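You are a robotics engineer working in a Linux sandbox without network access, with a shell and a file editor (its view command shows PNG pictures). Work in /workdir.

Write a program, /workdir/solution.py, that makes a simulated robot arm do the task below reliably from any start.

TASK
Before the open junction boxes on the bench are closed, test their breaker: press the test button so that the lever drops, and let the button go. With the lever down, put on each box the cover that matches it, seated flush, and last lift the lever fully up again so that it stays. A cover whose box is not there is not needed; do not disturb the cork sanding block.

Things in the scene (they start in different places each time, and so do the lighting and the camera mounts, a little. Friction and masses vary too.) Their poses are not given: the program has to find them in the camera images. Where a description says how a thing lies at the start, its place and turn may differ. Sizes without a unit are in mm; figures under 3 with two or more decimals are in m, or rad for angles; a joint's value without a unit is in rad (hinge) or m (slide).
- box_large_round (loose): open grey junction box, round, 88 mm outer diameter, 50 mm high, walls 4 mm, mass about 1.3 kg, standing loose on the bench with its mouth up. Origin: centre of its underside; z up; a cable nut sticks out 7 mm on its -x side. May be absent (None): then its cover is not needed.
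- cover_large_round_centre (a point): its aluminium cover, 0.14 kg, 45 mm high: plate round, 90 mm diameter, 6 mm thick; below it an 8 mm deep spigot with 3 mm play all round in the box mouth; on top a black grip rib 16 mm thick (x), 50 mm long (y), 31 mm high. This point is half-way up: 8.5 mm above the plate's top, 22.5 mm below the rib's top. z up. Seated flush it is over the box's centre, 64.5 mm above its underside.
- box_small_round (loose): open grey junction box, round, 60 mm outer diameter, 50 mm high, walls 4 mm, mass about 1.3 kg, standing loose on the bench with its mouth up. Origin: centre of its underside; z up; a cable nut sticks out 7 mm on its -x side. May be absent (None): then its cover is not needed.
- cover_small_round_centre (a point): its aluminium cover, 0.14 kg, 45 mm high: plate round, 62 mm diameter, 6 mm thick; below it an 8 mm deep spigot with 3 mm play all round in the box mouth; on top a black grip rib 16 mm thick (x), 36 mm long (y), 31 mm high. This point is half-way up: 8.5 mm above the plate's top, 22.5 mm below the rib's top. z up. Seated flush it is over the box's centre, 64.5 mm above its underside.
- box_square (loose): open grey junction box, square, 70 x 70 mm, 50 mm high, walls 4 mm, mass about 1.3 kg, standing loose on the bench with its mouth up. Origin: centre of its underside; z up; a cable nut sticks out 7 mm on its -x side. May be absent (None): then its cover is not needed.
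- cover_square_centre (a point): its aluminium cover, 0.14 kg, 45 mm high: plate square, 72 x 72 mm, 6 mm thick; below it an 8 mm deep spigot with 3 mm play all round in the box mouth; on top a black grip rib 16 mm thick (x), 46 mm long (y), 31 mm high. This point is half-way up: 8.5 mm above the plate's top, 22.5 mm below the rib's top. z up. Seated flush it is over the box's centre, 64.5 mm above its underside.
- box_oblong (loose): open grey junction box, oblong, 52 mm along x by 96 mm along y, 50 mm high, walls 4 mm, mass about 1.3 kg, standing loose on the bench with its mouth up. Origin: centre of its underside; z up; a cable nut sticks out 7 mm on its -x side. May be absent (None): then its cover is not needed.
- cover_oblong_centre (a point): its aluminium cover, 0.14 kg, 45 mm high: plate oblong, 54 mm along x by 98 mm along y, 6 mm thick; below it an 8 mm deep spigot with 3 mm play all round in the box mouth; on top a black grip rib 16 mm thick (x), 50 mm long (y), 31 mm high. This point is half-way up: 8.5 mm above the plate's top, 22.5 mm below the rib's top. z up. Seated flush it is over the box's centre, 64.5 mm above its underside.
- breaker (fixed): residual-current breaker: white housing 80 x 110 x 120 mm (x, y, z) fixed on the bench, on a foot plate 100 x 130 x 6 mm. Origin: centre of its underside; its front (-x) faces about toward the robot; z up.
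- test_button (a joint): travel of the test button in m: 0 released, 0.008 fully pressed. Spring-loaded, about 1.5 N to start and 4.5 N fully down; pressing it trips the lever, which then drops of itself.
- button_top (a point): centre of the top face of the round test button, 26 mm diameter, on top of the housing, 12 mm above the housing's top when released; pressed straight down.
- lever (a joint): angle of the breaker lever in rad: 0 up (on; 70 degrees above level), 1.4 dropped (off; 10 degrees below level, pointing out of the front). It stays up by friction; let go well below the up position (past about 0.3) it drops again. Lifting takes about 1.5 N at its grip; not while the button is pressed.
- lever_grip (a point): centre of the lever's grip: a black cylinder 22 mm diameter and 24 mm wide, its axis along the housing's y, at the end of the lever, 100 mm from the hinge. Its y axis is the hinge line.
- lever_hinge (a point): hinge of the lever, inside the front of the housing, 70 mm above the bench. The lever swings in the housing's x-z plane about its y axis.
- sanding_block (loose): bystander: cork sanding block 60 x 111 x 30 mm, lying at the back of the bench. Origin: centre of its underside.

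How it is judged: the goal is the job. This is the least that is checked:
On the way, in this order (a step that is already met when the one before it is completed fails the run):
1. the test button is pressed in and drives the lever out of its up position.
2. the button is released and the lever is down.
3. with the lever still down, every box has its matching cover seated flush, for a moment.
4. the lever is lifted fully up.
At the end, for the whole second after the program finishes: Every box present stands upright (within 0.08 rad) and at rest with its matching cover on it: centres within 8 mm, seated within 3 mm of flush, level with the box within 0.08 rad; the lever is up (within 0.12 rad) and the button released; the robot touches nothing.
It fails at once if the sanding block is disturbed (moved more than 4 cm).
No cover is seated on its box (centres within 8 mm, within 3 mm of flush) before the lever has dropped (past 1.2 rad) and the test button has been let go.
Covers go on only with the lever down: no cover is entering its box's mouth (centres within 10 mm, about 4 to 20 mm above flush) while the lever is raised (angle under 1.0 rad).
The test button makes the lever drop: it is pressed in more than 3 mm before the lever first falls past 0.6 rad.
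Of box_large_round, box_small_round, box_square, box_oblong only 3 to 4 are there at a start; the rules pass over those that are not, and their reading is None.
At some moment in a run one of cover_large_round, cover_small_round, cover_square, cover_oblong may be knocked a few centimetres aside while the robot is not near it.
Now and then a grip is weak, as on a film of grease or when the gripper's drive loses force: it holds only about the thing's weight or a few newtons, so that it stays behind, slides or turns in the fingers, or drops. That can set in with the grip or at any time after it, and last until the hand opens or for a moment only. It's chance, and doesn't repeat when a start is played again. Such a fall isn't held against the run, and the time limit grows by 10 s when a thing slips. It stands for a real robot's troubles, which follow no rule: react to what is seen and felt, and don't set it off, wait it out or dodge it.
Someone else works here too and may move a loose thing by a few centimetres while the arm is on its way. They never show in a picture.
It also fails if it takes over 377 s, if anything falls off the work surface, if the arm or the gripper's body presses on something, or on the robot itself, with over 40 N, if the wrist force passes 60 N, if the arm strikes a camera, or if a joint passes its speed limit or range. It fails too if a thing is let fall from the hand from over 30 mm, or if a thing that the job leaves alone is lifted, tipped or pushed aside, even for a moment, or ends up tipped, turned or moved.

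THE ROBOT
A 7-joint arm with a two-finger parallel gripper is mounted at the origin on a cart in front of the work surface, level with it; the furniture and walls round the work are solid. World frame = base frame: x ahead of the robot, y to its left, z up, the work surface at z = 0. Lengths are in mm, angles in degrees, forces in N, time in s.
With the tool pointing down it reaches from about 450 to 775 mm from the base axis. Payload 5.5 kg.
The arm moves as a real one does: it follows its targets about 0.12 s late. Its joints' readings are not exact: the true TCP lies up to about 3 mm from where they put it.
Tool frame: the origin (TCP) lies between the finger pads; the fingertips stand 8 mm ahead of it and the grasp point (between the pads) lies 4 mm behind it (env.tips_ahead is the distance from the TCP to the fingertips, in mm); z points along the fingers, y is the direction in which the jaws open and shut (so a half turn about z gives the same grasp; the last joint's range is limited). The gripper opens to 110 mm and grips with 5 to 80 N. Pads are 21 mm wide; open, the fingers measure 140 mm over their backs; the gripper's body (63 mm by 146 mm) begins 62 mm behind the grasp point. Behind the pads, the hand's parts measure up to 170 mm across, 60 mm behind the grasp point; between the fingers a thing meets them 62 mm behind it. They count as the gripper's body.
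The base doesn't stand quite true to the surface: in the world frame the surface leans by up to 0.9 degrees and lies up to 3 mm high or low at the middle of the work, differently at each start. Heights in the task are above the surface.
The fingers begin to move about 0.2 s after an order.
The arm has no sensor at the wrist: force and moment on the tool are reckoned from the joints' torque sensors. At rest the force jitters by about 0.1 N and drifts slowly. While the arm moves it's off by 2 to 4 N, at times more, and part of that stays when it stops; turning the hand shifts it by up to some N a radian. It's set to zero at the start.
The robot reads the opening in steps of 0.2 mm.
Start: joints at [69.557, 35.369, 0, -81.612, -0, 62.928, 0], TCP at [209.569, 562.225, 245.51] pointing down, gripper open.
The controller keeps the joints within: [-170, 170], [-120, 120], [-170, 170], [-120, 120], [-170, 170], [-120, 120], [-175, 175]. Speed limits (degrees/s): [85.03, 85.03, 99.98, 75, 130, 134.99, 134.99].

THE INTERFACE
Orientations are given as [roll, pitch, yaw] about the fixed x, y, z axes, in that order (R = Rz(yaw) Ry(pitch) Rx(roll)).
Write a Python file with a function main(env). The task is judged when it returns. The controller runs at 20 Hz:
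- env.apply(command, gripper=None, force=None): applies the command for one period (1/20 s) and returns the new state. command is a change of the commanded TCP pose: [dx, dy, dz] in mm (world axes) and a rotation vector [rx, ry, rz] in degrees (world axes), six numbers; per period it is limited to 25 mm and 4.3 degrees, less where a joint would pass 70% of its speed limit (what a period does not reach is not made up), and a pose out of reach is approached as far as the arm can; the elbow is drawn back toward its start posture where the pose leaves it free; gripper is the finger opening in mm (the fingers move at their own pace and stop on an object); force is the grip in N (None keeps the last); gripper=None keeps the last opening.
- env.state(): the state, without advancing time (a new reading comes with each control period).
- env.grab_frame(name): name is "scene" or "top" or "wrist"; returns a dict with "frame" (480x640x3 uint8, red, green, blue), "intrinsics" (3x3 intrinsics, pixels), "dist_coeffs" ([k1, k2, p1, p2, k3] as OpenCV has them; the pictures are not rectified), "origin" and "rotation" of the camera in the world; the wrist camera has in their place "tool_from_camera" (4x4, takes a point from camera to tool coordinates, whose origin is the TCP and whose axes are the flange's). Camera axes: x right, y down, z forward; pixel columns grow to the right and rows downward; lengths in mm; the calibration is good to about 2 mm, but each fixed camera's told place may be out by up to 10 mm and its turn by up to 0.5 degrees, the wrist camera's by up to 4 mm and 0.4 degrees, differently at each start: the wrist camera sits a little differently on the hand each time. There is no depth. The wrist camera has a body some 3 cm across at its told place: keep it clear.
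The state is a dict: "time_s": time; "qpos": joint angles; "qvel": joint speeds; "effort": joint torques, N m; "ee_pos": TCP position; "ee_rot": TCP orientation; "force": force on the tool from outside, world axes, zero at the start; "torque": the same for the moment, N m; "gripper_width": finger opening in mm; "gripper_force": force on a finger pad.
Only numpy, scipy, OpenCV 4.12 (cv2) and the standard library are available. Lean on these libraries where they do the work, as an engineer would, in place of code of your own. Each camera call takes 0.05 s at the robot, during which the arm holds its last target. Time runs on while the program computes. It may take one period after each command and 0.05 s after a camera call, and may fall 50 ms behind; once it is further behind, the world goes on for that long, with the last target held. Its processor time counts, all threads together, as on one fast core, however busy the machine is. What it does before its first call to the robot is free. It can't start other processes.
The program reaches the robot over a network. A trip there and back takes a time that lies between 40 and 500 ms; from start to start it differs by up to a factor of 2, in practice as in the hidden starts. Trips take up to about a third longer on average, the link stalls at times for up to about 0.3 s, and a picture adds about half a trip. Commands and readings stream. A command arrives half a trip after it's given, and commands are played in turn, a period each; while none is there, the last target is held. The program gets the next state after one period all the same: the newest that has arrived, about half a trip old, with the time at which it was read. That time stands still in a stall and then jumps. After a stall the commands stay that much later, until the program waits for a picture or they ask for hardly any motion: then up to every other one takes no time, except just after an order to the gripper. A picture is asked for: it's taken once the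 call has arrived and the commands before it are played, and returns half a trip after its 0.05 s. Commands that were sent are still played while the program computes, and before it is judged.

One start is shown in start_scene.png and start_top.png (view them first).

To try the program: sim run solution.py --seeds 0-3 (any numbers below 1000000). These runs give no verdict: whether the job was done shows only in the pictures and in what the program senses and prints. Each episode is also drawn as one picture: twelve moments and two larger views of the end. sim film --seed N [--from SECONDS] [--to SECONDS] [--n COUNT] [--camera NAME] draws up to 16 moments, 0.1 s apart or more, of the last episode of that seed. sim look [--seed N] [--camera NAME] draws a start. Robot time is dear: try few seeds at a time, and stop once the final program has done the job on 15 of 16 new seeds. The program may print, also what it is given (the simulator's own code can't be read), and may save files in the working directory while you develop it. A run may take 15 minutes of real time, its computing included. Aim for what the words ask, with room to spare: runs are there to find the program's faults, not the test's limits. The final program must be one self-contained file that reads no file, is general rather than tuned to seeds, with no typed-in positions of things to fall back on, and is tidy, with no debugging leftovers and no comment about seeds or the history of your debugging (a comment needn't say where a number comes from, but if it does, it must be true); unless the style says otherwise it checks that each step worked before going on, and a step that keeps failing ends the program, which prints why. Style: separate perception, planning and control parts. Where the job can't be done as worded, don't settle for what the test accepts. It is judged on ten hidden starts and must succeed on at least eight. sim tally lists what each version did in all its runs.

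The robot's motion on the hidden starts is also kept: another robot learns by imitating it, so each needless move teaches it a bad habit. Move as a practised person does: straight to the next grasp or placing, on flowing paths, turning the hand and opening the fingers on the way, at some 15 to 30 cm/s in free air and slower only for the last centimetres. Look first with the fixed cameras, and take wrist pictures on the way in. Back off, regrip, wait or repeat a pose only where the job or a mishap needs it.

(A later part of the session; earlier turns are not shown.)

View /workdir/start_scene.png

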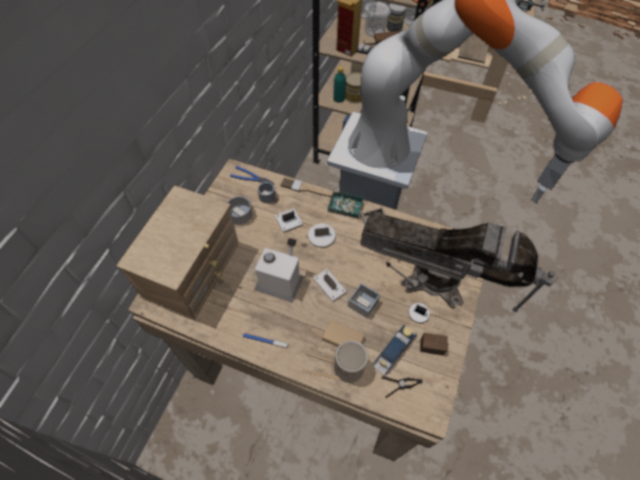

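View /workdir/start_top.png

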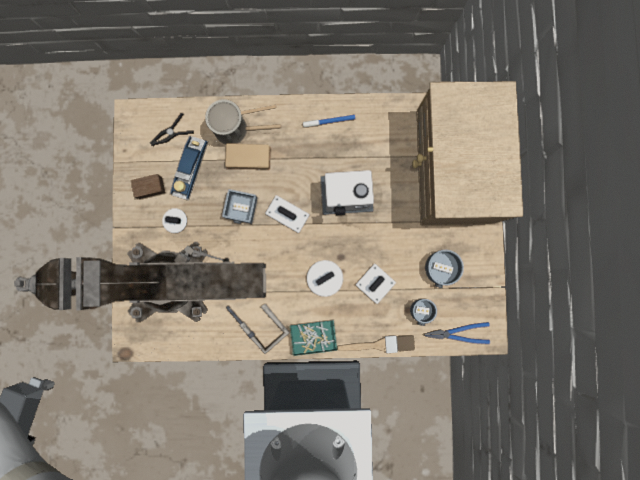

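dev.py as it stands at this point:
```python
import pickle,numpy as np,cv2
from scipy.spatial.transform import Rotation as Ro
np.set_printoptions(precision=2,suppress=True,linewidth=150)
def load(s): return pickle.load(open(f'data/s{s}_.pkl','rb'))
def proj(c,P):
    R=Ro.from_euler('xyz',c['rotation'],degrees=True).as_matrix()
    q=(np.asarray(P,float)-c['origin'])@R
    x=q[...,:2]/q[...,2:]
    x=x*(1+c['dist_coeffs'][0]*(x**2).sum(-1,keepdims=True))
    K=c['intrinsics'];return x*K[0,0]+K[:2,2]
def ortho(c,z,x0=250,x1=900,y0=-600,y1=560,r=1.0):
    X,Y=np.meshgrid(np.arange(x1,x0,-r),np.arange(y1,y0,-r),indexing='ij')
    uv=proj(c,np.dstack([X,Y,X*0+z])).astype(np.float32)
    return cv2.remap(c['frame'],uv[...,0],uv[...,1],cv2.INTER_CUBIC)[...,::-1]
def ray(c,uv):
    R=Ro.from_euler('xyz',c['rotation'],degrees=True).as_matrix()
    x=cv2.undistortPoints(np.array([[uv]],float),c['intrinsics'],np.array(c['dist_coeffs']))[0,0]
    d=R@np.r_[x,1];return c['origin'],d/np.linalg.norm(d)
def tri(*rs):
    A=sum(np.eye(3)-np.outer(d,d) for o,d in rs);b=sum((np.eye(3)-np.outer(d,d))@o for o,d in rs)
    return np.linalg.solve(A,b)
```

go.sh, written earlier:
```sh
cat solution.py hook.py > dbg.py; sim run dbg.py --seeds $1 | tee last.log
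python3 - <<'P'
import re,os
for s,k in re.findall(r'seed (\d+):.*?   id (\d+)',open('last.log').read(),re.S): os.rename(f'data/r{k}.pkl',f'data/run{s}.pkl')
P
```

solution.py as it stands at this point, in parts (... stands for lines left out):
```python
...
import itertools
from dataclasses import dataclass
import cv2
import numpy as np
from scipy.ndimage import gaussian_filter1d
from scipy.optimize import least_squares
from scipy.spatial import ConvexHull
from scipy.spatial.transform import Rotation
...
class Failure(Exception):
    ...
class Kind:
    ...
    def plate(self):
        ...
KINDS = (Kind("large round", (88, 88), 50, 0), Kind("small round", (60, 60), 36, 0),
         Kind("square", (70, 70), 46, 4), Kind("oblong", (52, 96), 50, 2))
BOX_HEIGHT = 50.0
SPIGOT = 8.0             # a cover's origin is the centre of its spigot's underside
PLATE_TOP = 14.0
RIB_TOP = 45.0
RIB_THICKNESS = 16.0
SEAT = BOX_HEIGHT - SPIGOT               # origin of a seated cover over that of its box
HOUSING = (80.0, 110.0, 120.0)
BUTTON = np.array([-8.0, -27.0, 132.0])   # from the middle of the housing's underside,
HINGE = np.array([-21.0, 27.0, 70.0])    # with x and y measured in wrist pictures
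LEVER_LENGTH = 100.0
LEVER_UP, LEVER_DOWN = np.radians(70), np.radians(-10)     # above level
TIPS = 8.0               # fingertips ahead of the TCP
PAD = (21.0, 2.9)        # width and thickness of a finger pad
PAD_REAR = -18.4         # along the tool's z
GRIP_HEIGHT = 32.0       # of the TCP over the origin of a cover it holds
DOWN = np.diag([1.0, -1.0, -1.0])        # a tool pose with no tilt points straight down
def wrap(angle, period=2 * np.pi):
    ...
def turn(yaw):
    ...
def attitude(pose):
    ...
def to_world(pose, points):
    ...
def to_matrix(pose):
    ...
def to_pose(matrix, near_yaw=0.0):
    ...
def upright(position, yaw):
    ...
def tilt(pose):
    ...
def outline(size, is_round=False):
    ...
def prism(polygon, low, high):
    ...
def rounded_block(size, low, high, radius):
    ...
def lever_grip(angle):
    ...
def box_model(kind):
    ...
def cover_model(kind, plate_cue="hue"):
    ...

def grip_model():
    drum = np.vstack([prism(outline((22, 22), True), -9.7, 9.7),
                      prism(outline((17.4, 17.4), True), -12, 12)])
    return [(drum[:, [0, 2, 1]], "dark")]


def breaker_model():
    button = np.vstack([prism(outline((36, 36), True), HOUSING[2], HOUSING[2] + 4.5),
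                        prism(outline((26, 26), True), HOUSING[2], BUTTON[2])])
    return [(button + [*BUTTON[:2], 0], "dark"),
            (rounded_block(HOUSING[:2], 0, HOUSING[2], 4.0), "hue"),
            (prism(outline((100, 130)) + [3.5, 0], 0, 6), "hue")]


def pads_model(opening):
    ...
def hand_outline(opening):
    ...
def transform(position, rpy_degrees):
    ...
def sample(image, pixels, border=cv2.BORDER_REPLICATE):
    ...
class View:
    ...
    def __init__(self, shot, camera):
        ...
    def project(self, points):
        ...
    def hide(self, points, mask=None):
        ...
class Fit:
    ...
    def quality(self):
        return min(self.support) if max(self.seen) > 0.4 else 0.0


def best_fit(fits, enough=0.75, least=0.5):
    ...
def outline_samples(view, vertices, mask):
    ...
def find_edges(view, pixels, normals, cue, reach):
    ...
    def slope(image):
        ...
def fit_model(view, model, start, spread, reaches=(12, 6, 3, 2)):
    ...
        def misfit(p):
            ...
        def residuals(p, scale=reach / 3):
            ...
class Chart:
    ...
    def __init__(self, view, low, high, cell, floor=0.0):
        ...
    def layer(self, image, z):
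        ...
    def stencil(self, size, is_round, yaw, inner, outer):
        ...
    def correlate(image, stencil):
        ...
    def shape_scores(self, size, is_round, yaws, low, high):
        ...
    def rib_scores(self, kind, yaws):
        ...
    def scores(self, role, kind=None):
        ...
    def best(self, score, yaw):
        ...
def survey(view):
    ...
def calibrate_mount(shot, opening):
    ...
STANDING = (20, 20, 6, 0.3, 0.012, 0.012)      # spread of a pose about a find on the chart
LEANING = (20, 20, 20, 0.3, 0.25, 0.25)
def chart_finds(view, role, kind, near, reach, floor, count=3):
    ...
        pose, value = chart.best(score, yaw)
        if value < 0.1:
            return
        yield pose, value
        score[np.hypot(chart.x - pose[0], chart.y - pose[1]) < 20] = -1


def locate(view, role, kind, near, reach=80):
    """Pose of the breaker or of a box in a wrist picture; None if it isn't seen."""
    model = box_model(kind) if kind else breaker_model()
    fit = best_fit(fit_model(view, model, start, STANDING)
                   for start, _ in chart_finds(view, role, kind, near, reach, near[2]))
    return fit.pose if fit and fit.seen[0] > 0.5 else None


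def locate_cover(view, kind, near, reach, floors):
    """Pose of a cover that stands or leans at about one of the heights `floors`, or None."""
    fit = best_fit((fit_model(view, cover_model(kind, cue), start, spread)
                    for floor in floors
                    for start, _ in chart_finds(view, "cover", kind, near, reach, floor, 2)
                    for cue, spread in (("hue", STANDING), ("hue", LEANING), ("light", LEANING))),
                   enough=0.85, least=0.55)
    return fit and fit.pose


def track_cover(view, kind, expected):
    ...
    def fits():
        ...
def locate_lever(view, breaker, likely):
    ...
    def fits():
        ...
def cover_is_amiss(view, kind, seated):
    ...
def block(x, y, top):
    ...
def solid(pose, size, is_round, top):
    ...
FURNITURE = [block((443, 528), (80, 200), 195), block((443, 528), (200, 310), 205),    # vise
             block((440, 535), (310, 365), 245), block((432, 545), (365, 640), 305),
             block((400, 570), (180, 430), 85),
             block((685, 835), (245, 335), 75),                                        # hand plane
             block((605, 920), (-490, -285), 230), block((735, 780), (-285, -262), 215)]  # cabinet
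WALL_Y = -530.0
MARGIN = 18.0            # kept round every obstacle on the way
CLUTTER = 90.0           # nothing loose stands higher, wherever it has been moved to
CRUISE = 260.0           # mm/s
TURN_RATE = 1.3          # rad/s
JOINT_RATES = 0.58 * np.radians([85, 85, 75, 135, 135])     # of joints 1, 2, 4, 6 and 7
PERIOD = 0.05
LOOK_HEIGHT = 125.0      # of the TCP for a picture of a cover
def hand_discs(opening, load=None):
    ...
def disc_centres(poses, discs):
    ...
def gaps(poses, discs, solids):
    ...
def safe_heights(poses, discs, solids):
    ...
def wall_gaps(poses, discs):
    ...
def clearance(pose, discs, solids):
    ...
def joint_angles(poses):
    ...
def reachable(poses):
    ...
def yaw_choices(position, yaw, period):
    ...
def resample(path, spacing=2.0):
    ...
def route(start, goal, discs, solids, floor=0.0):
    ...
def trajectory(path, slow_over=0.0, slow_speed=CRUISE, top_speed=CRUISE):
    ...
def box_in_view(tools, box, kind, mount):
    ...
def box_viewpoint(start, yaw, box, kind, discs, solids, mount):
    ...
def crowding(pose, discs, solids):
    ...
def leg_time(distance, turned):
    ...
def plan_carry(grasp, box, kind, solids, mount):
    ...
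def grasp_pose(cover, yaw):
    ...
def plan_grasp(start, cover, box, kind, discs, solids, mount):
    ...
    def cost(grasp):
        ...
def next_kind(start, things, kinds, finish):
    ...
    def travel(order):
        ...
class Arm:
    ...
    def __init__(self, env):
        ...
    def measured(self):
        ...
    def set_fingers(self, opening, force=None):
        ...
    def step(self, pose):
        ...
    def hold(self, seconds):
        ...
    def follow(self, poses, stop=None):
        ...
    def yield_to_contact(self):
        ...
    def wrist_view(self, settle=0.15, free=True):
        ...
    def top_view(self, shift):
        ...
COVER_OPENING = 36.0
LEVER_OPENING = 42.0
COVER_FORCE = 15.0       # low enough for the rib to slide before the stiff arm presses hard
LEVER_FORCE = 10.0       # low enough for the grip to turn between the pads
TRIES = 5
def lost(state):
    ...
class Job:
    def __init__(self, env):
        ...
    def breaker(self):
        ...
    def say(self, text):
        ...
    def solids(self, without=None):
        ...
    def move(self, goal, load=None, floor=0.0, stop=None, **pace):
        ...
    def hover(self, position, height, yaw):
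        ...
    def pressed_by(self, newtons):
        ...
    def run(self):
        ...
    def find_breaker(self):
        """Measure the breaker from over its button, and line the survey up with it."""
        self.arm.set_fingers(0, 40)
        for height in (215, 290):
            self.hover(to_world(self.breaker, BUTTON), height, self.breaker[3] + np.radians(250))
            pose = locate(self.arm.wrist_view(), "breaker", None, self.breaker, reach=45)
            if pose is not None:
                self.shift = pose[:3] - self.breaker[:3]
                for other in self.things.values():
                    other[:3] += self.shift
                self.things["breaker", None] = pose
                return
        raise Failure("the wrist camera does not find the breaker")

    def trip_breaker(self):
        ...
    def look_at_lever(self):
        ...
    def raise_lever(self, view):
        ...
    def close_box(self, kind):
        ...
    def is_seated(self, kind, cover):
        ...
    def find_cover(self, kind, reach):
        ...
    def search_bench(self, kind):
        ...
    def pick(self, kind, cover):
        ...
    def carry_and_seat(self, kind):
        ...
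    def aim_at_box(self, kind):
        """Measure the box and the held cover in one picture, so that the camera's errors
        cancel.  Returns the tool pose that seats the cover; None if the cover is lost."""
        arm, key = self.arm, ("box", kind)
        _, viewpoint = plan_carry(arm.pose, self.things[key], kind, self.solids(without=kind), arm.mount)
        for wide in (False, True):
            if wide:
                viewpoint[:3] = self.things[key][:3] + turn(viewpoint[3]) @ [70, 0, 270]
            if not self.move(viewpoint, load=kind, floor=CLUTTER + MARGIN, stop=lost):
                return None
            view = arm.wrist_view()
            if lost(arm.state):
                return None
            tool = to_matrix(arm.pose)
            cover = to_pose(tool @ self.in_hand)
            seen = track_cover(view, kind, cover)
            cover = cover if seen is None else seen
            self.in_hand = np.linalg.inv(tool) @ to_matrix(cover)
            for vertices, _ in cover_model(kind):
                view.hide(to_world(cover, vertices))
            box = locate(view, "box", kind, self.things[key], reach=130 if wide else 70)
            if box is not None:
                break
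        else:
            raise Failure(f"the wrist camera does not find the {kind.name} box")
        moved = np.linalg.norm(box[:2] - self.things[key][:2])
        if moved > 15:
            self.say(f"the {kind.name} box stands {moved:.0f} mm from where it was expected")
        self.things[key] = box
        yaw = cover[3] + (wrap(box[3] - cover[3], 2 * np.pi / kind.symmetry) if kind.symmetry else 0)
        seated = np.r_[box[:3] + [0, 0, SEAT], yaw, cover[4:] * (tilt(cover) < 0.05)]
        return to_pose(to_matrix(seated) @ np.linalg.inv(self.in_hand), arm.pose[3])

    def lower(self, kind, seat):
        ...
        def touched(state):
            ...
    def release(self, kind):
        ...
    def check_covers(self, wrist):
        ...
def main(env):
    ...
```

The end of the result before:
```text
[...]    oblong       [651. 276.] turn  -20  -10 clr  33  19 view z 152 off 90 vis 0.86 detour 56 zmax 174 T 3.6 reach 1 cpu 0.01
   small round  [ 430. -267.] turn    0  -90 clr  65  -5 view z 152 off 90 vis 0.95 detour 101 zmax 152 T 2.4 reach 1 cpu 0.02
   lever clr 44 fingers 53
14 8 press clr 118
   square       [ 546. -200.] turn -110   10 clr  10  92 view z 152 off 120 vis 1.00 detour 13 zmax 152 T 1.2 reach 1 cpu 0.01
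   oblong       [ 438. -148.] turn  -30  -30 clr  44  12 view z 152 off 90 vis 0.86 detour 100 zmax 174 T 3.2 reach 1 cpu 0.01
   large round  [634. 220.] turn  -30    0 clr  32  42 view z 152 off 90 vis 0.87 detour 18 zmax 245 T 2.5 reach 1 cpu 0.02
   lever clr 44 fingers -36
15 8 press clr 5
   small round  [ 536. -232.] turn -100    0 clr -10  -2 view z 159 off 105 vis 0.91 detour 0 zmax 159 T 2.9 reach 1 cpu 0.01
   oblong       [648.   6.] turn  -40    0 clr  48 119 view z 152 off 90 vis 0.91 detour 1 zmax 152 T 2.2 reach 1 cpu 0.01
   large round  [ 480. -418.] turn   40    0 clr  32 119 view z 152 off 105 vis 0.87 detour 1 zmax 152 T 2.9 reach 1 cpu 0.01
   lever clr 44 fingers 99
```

```bash
cd /workdir; cat > t6.py <<'E'
from dev import *
from solution import *
ims=[]
for s in (14,5,11,12,15,9,13,4,1):
    c=load(s)['top'];v=View(c,transform(c['origin'],c['rotation']));th=survey(v)
    for (r,k),p in th.items():
        m=breaker_model() if k is None else box_model(k) if r=='box' else cover_model(k)
        th[r,k]=fit_model(v,m,p,(5,5,.1,.2,.001,.001),(4,2,2)).pose
    b=th['breaker',None];g=to_world(b,lever_grip(LEVER_DOWN))
    print(s,b[:4],[(r,k.name,((p[:3]-g)@turn(b[3]))[:2].round()) for (r,k),p in th.items() if k and np.linalg.norm(p[:2]-g[:2])<110])
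    im=ortho(c,50,380,800,-400,380,1.25).copy()
    for V in (to_world(upright(g,b[3]),grip_model()[0][0]),):
        cv2.polylines(im,[cv2.convexHull((np.c_[380-V[:,1],800-V[:,0]]/1.25).round().astype('i4'))],True,(0,0,255))
    ims.append(cv2.putText(im,str(s),(5,25),0,1,(0,0,255),2))
cv2.imwrite('m.png',np.vstack([np.hstack(ims[i:i+3]) for i in (0,3,6)]))
E
python3 t6.py
```

View /workdir/m.png

```text
14 [654.13 -72.65   0.    -0.01] [('box', 'large round', array([-20., -38.]))]
5 [ 639.04 -118.15    0.      0.01] [('box', 'large round', array([-32.,  64.]))]
11 [ 674.31 -164.04   -0.     -0.12] [('box', 'square', array([ -8., -48.]))]
12 [ 657.77 -147.99    0.     -0.09] [('cover', 'square', array([ -6., -47.]))]
15 [ 688.43 -185.95    0.      0.04] [('cover', 'small round', array([-34., -68.]))]
9 [ 677.5  -119.08    0.     -0.05] [('box', 'small round', array([-82., -68.]))]
13 [ 636.27 -119.24    0.     -0.05] [('cover', 'square', array([-54.,  62.]))]
4 [ 680.66 -156.42    0.     -0.3 ] [('box', 'square', array([-74.,   4.]))]
1 [ 662.36 -102.74    0.      0.02] [('box', 'large round', array([-93.,  21.]))]
```

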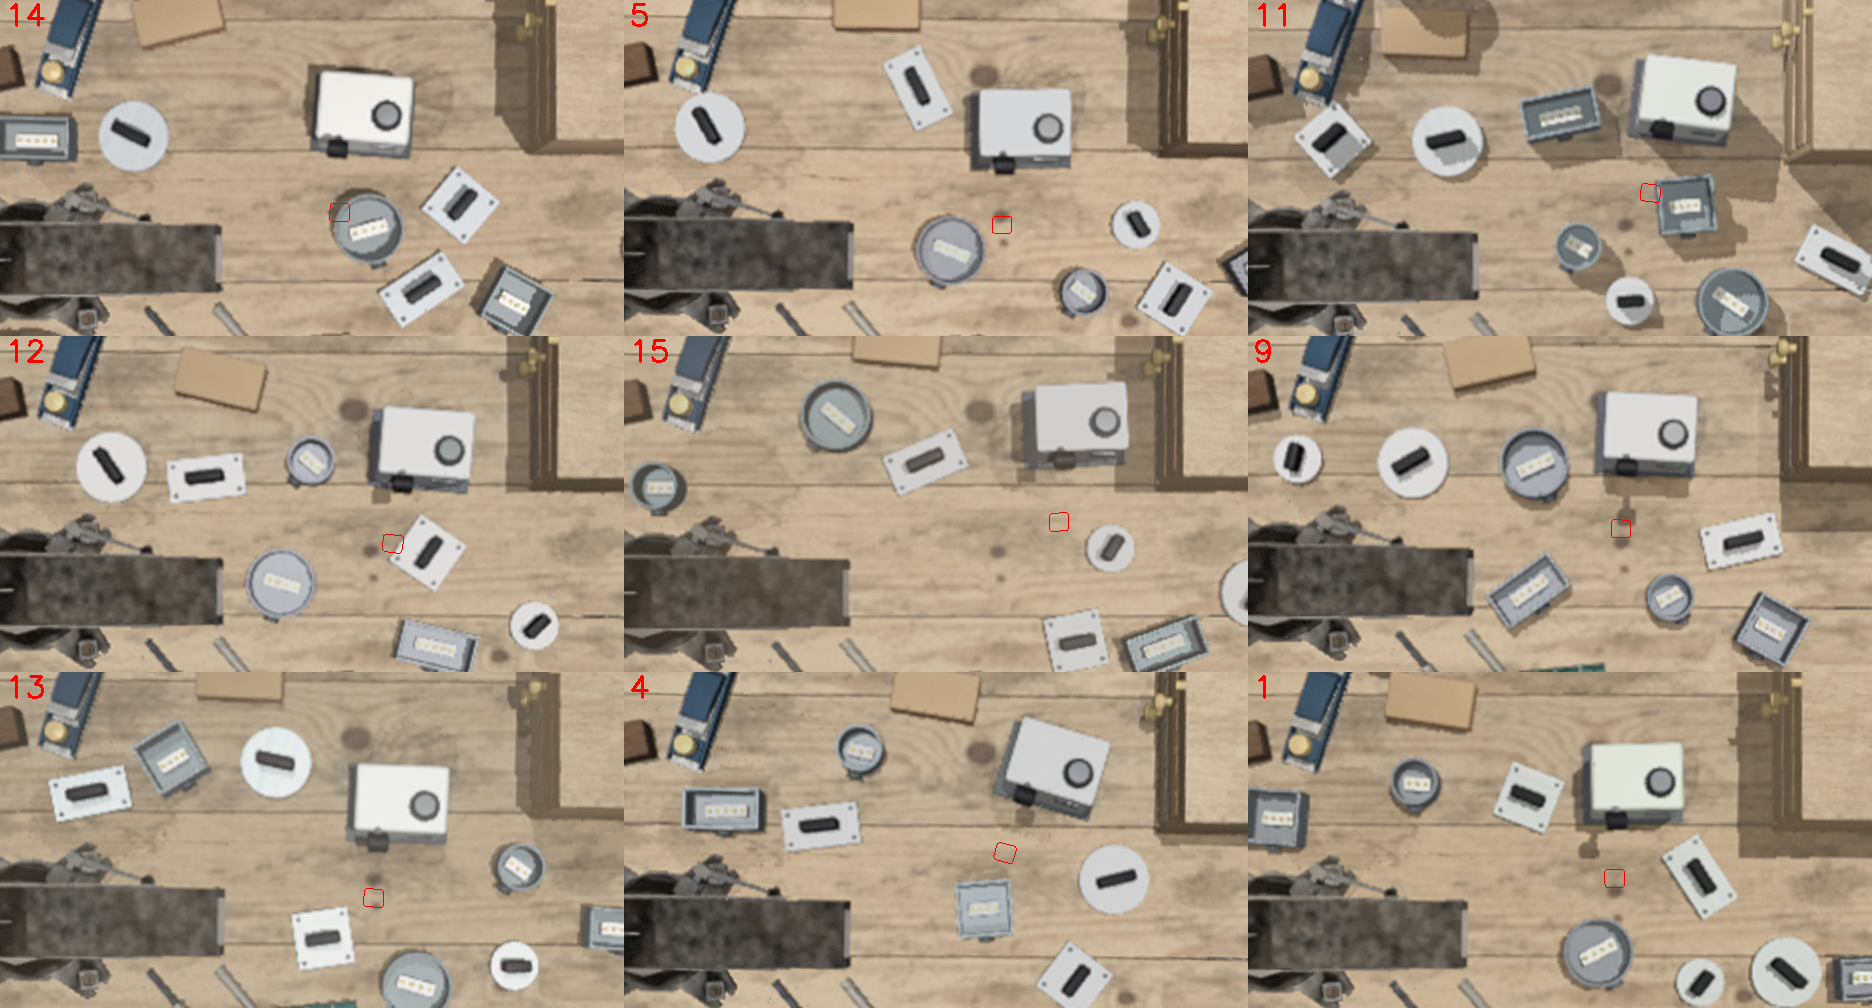

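```bash
cd /workdir; bash go.sh 0
```

```text
seed 0: ran (9.14 s, 1.11 s of it while the program computed)
  peaks (forces smoothed over 0.04 s; joint_speed as a share of its limit): {'wrist_N': 3.32, 'joint_speed': 0.45}
  printed:
            fit NONE 0.11s
            fit NONE 0.10s
    Stopped: the wrist camera does not find the breaker.
       id 499863
seed 0 drawn, picture: /workdir/pics/film_19_0.png
1 run
```

```bash
cd /workdir; cat > rp.py <<'E'
from dev import *
from solution import *
import sys
def run(s):
    log,pics=pickle.load(open(f'data/run{s}.pkl','rb'));M=calibrate_mount(pics[0][1],pics[0][2]['gripper_width'])
    def wv(i):
        n,f,s,_=pics[i]
        if n!='wrist': return View(f,transform(f['origin'],f['rotation']))
        T=transform(s['ee_pos'],s['ee_rot']);v=View(f,T@M)
        for p in hand_outline(s['gripper_width']): v.hide(p@T[:3,:3].T+T[:3,3])
        return v
    return log,pics,wv,M
def sheet(s,idx=None,w=4):
    log,pics,wv,M=run(s)
    ims=[cv2.putText(pics[i][1]['frame'][...,::-1].copy(),'%d t=%.1f'%(i,pics[i][2]['time_s']),(5,25),0,.8,(0,0,255),2) for i in (idx or range(1,len(pics)))]
    while len(ims)%w: ims.append(ims[0]*0)
    im=np.vstack([np.hstack(ims[i:i+w]) for i in range(0,len(ims),w)])
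    cv2.imwrite('m.png',cv2.resize(im,None,fx=.75,fy=.75,interpolation=cv2.INTER_AREA))
if __name__=='__main__': sheet(sys.argv[1],[int(a) for a in sys.argv[2:]])
E
python3 rp.py 0; python3 - <<'E'
from rp import *
log,pics,wv,M=run(0);th=survey(wv(1));b=th['breaker',None];print(b)
for i in(2,3):
  v=wv(i)
  for st,sc in chart_finds(v,'breaker',None,b,45,0):
    f=fit_model(v,breaker_model(),st,STANDING);print(st,sc,f.pose,np.array(f.support),np.array(f.seen))
E
```

View /workdir/m.png

```text
[654.5 -92.    0.    0.    0.    0. ]
[652.5 -94.    0.    0.    0.    0. ] 0.80921125 [656.04 -90.5   14.21   0.02  -0.02  -0.01] [0.28 0.77 0.  ] [1.   0.92 0.53]
[652.5 -73.    0.    0.    0.    0. ] 0.5238898 [653.89 -64.87  12.67   0.01  -0.     0.  ] [0.05 0.37 0.  ] [1. 1. 0.]
[ 637.5  -109.      0.     -1.57    0.      0.  ] 0.48256022 [ 639.91 -112.51   -6.56   -1.62    0.     -0.  ] [0.02 0.26 0.16] [1.   0.93 0.35]
[652.5 -94.    0.    0.    0.    0. ] 0.86218596 [656.06 -86.88  22.34   0.01   0.01  -0.  ] [0.32 0.82 0.  ] [1.   1.   0.53]
[ 637.5  -109.      0.     -1.57    0.      0.  ] 0.501946 [ 641.23 -109.68    2.9    -1.56   -0.01   -0.  ] [0.   0.4  0.11] [1.   1.   0.35]
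[652.5 -73.    0.    0.    0.    0. ] 0.49334598 [655.04 -62.99  22.49   0.01  -0.     0.  ] [0.09 0.37 0.  ] [1.   1.   0.21]
```

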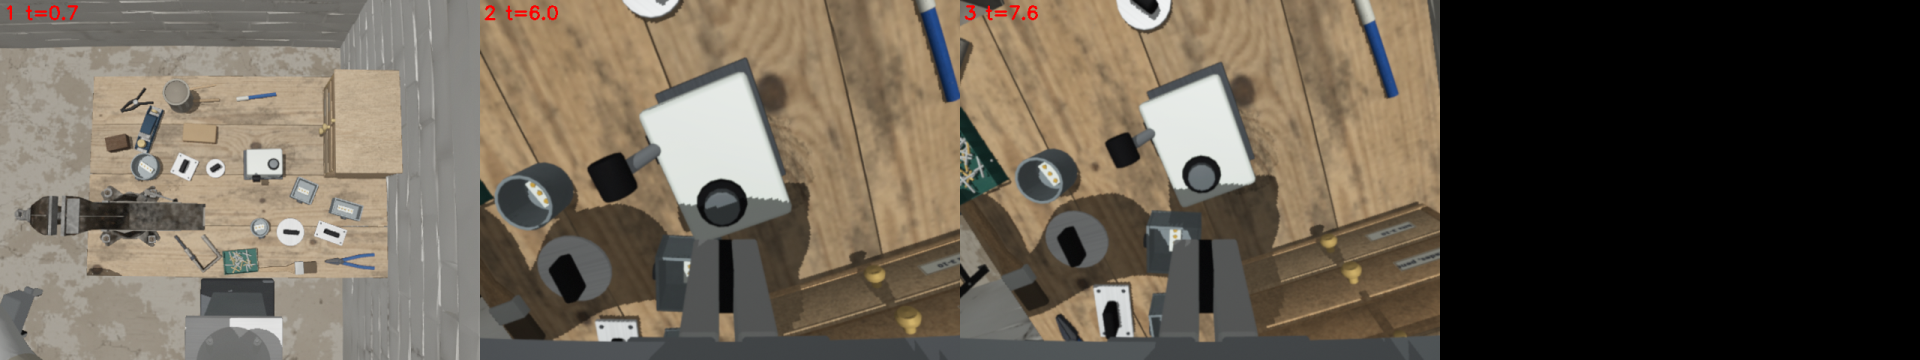

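```bash
cd /workdir; python3 - <<'E'
s=open('solution.py').read()
def rep(a,b):
    global s
    assert a in s,a
    s=s.replace(a,b)
rep("def breaker_model():",'def breaker_model(housing_cue):')
rep('HOUSING[2], 4.0), "hue")','HOUSING[2], 4.0), housing_cue)')
a=s.index("def locate(view");b=s.index("def locate_cover")
s=s[:a]+'''def locate_breaker(view, near):
    """Pose of the breaker, or None.  Its white top stands out best by brightness, but that
    edge moves with the lighting, so hue has the last word."""
    def refine(start):
        rough = fit_model(view, breaker_model("light"), start, STANDING, (12, 6, 3))
        return fit_model(view, breaker_model("hue"), rough.pose, STANDING, (3, 2))

    fit = best_fit(refine(start) for start, _ in chart_finds(view, "breaker", None, near, 45, near[2]))
    return fit and fit.pose


def locate_box(view, kind, near, reach):
    """Pose of an open box, or None."""
    fit = best_fit(fit_model(view, box_model(kind), start, STANDING)
                   for start, _ in chart_finds(view, "box", kind, near, reach, near[2]))
    return fit.pose if fit and fit.seen[0] > 0.5 else None


'''+s[b:]
rep('locate(self.arm.wrist_view(), "breaker", None, self.breaker, reach=45)','locate_breaker(self.arm.wrist_view(), self.breaker)')
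rep('locate(view, "box", kind, self.things[key], reach=130','locate_box(view, kind, self.things[key], reach=130')
rep("        return min(self.support) if max(self.seen) > 0.4 else 0.0","""        if max(self.seen) < 0.4:
            return 0.0
        return min(support for support, seen in zip(self.support, self.seen) if seen > 0.1)""")
open('solution.py','w').write(s)
E
python3 -c "
from rp import *
log,pics,wv,M=run(0);th=survey(wv(1));b=th['breaker',None]
print(locate_breaker(wv(2),b),locate_breaker(wv(3),b))" && bash go.sh 0
```

```text
[652.44 -93.94   3.26   0.02   0.    -0.  ] [652.37 -93.83   3.67   0.01   0.    -0.  ]
seed 0: ran (55.28 s, 1.48 s of it while the program computed)
  peaks (forces smoothed over 0.04 s; joint_speed as a share of its limit): {'wrist_N': 33.04, 'joint_speed': 0.55}; upsets: ['cover_large_round knocked at 47.9 s']
  printed:
            fit [652.4 -93.9   3.3] [ 0.9  0.2 -0.3] [1.   0.91 0.98] [1.   0.92 0.54] 0.07s
            fit [532.  -69.1  54.2] [ 1.  -0.1 -0. ] [0.89] [1.] 0.00s
       8.2 s  the button has tripped the lever
            fit [641.8  64.3   2.8] [33.4  0.8 -0.6] [0.95 1.  ] [1.   0.89] 0.04s
            fit [518.3 -25.3 122.2] [33.  -0.6 -0.3] [0.97 0.96] [0.33 0.55] 0.01s
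            fit [447.5 -82.9   0.5] [ 1.9 -0.5 -0. ] [0.92] [1.] 0.02s
            fit [446.9 -82.1  44.9] [33.2  2.  -0.4] [0.98 0.89] [1.   0.52] 0.01s
      16.3 s  the small round box is closed
            fit [ 433.1 -184.8    1.2] [-4.5  0.9 -0.1] [0.99 1.  ] [1. 1.] 0.04s
            fit [611.4 230.4 126.9] [-4.5  1.8  0.1] [0.73 0.93] [0.38 0.68] 0.02s
            fit [644.1 295.    5.3] [ 0.2  0.  -0.1] [0.93] [0.95] 0.02s
            fit [644.3 295.3  49.1] [-4.5  1.7 -0. ] [0.98 0.87] [1.   0.63] 0.02s
      26.4 s  the large round box is closed
            fit [646.3 168.2   4.9] [65.2 -0.2 -0.9] [0.97 1.  ] [1.  0.9] 0.07s
            fit [ 547.  -111.9  119.9] [70.   0.4 -0.3] [0.73 0.94] [0.36 0.62] 0.01s
            fit [ 567.3 -227.2    1.3] [-23.    0.3   0.1] [0.95] [1.] 0.03s
            fit [ 567.7 -227.2   43.5] [66.9 -0.2 -0.7] [0.89 0.9 ] [1.   0.55] 0.02s
      36.9 s  the square box is closed
            fit [ 430.1 -317.5    0.9] [-20.    0.4  -0. ] [1. 1.] [1.   0.96] 0.06s
            fit [ 435.4 -340.7  120.9] [-20.2   1.5  -0.7] [1.   0.93] [0.37 0.5 ] 0.01s
            fit [ 508.2 -366.9    0.3] [-16.6  -0.1  -0.2] [1.] [0.82] 0.04s
            fit [ 508.1 -367.    42.7] [-16.4   0.4  -0.3] [0.9  0.87] [1.   0.57] 0.02s
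      45.5 s  the oblong box is closed
            fit [532.7 -69.5  54.2] [0.9 0.  0. ] [0.88] [1.] 0.01s
            fit [592.5 -69.3 165.3] [ 0.9  0.1 -0. ] [1.] [1.] 0.01s
      53.8 s  the lever is up
       id 499863
seed 0 drawn, picture: /workdir/pics/film_20_0.png
1 run
```

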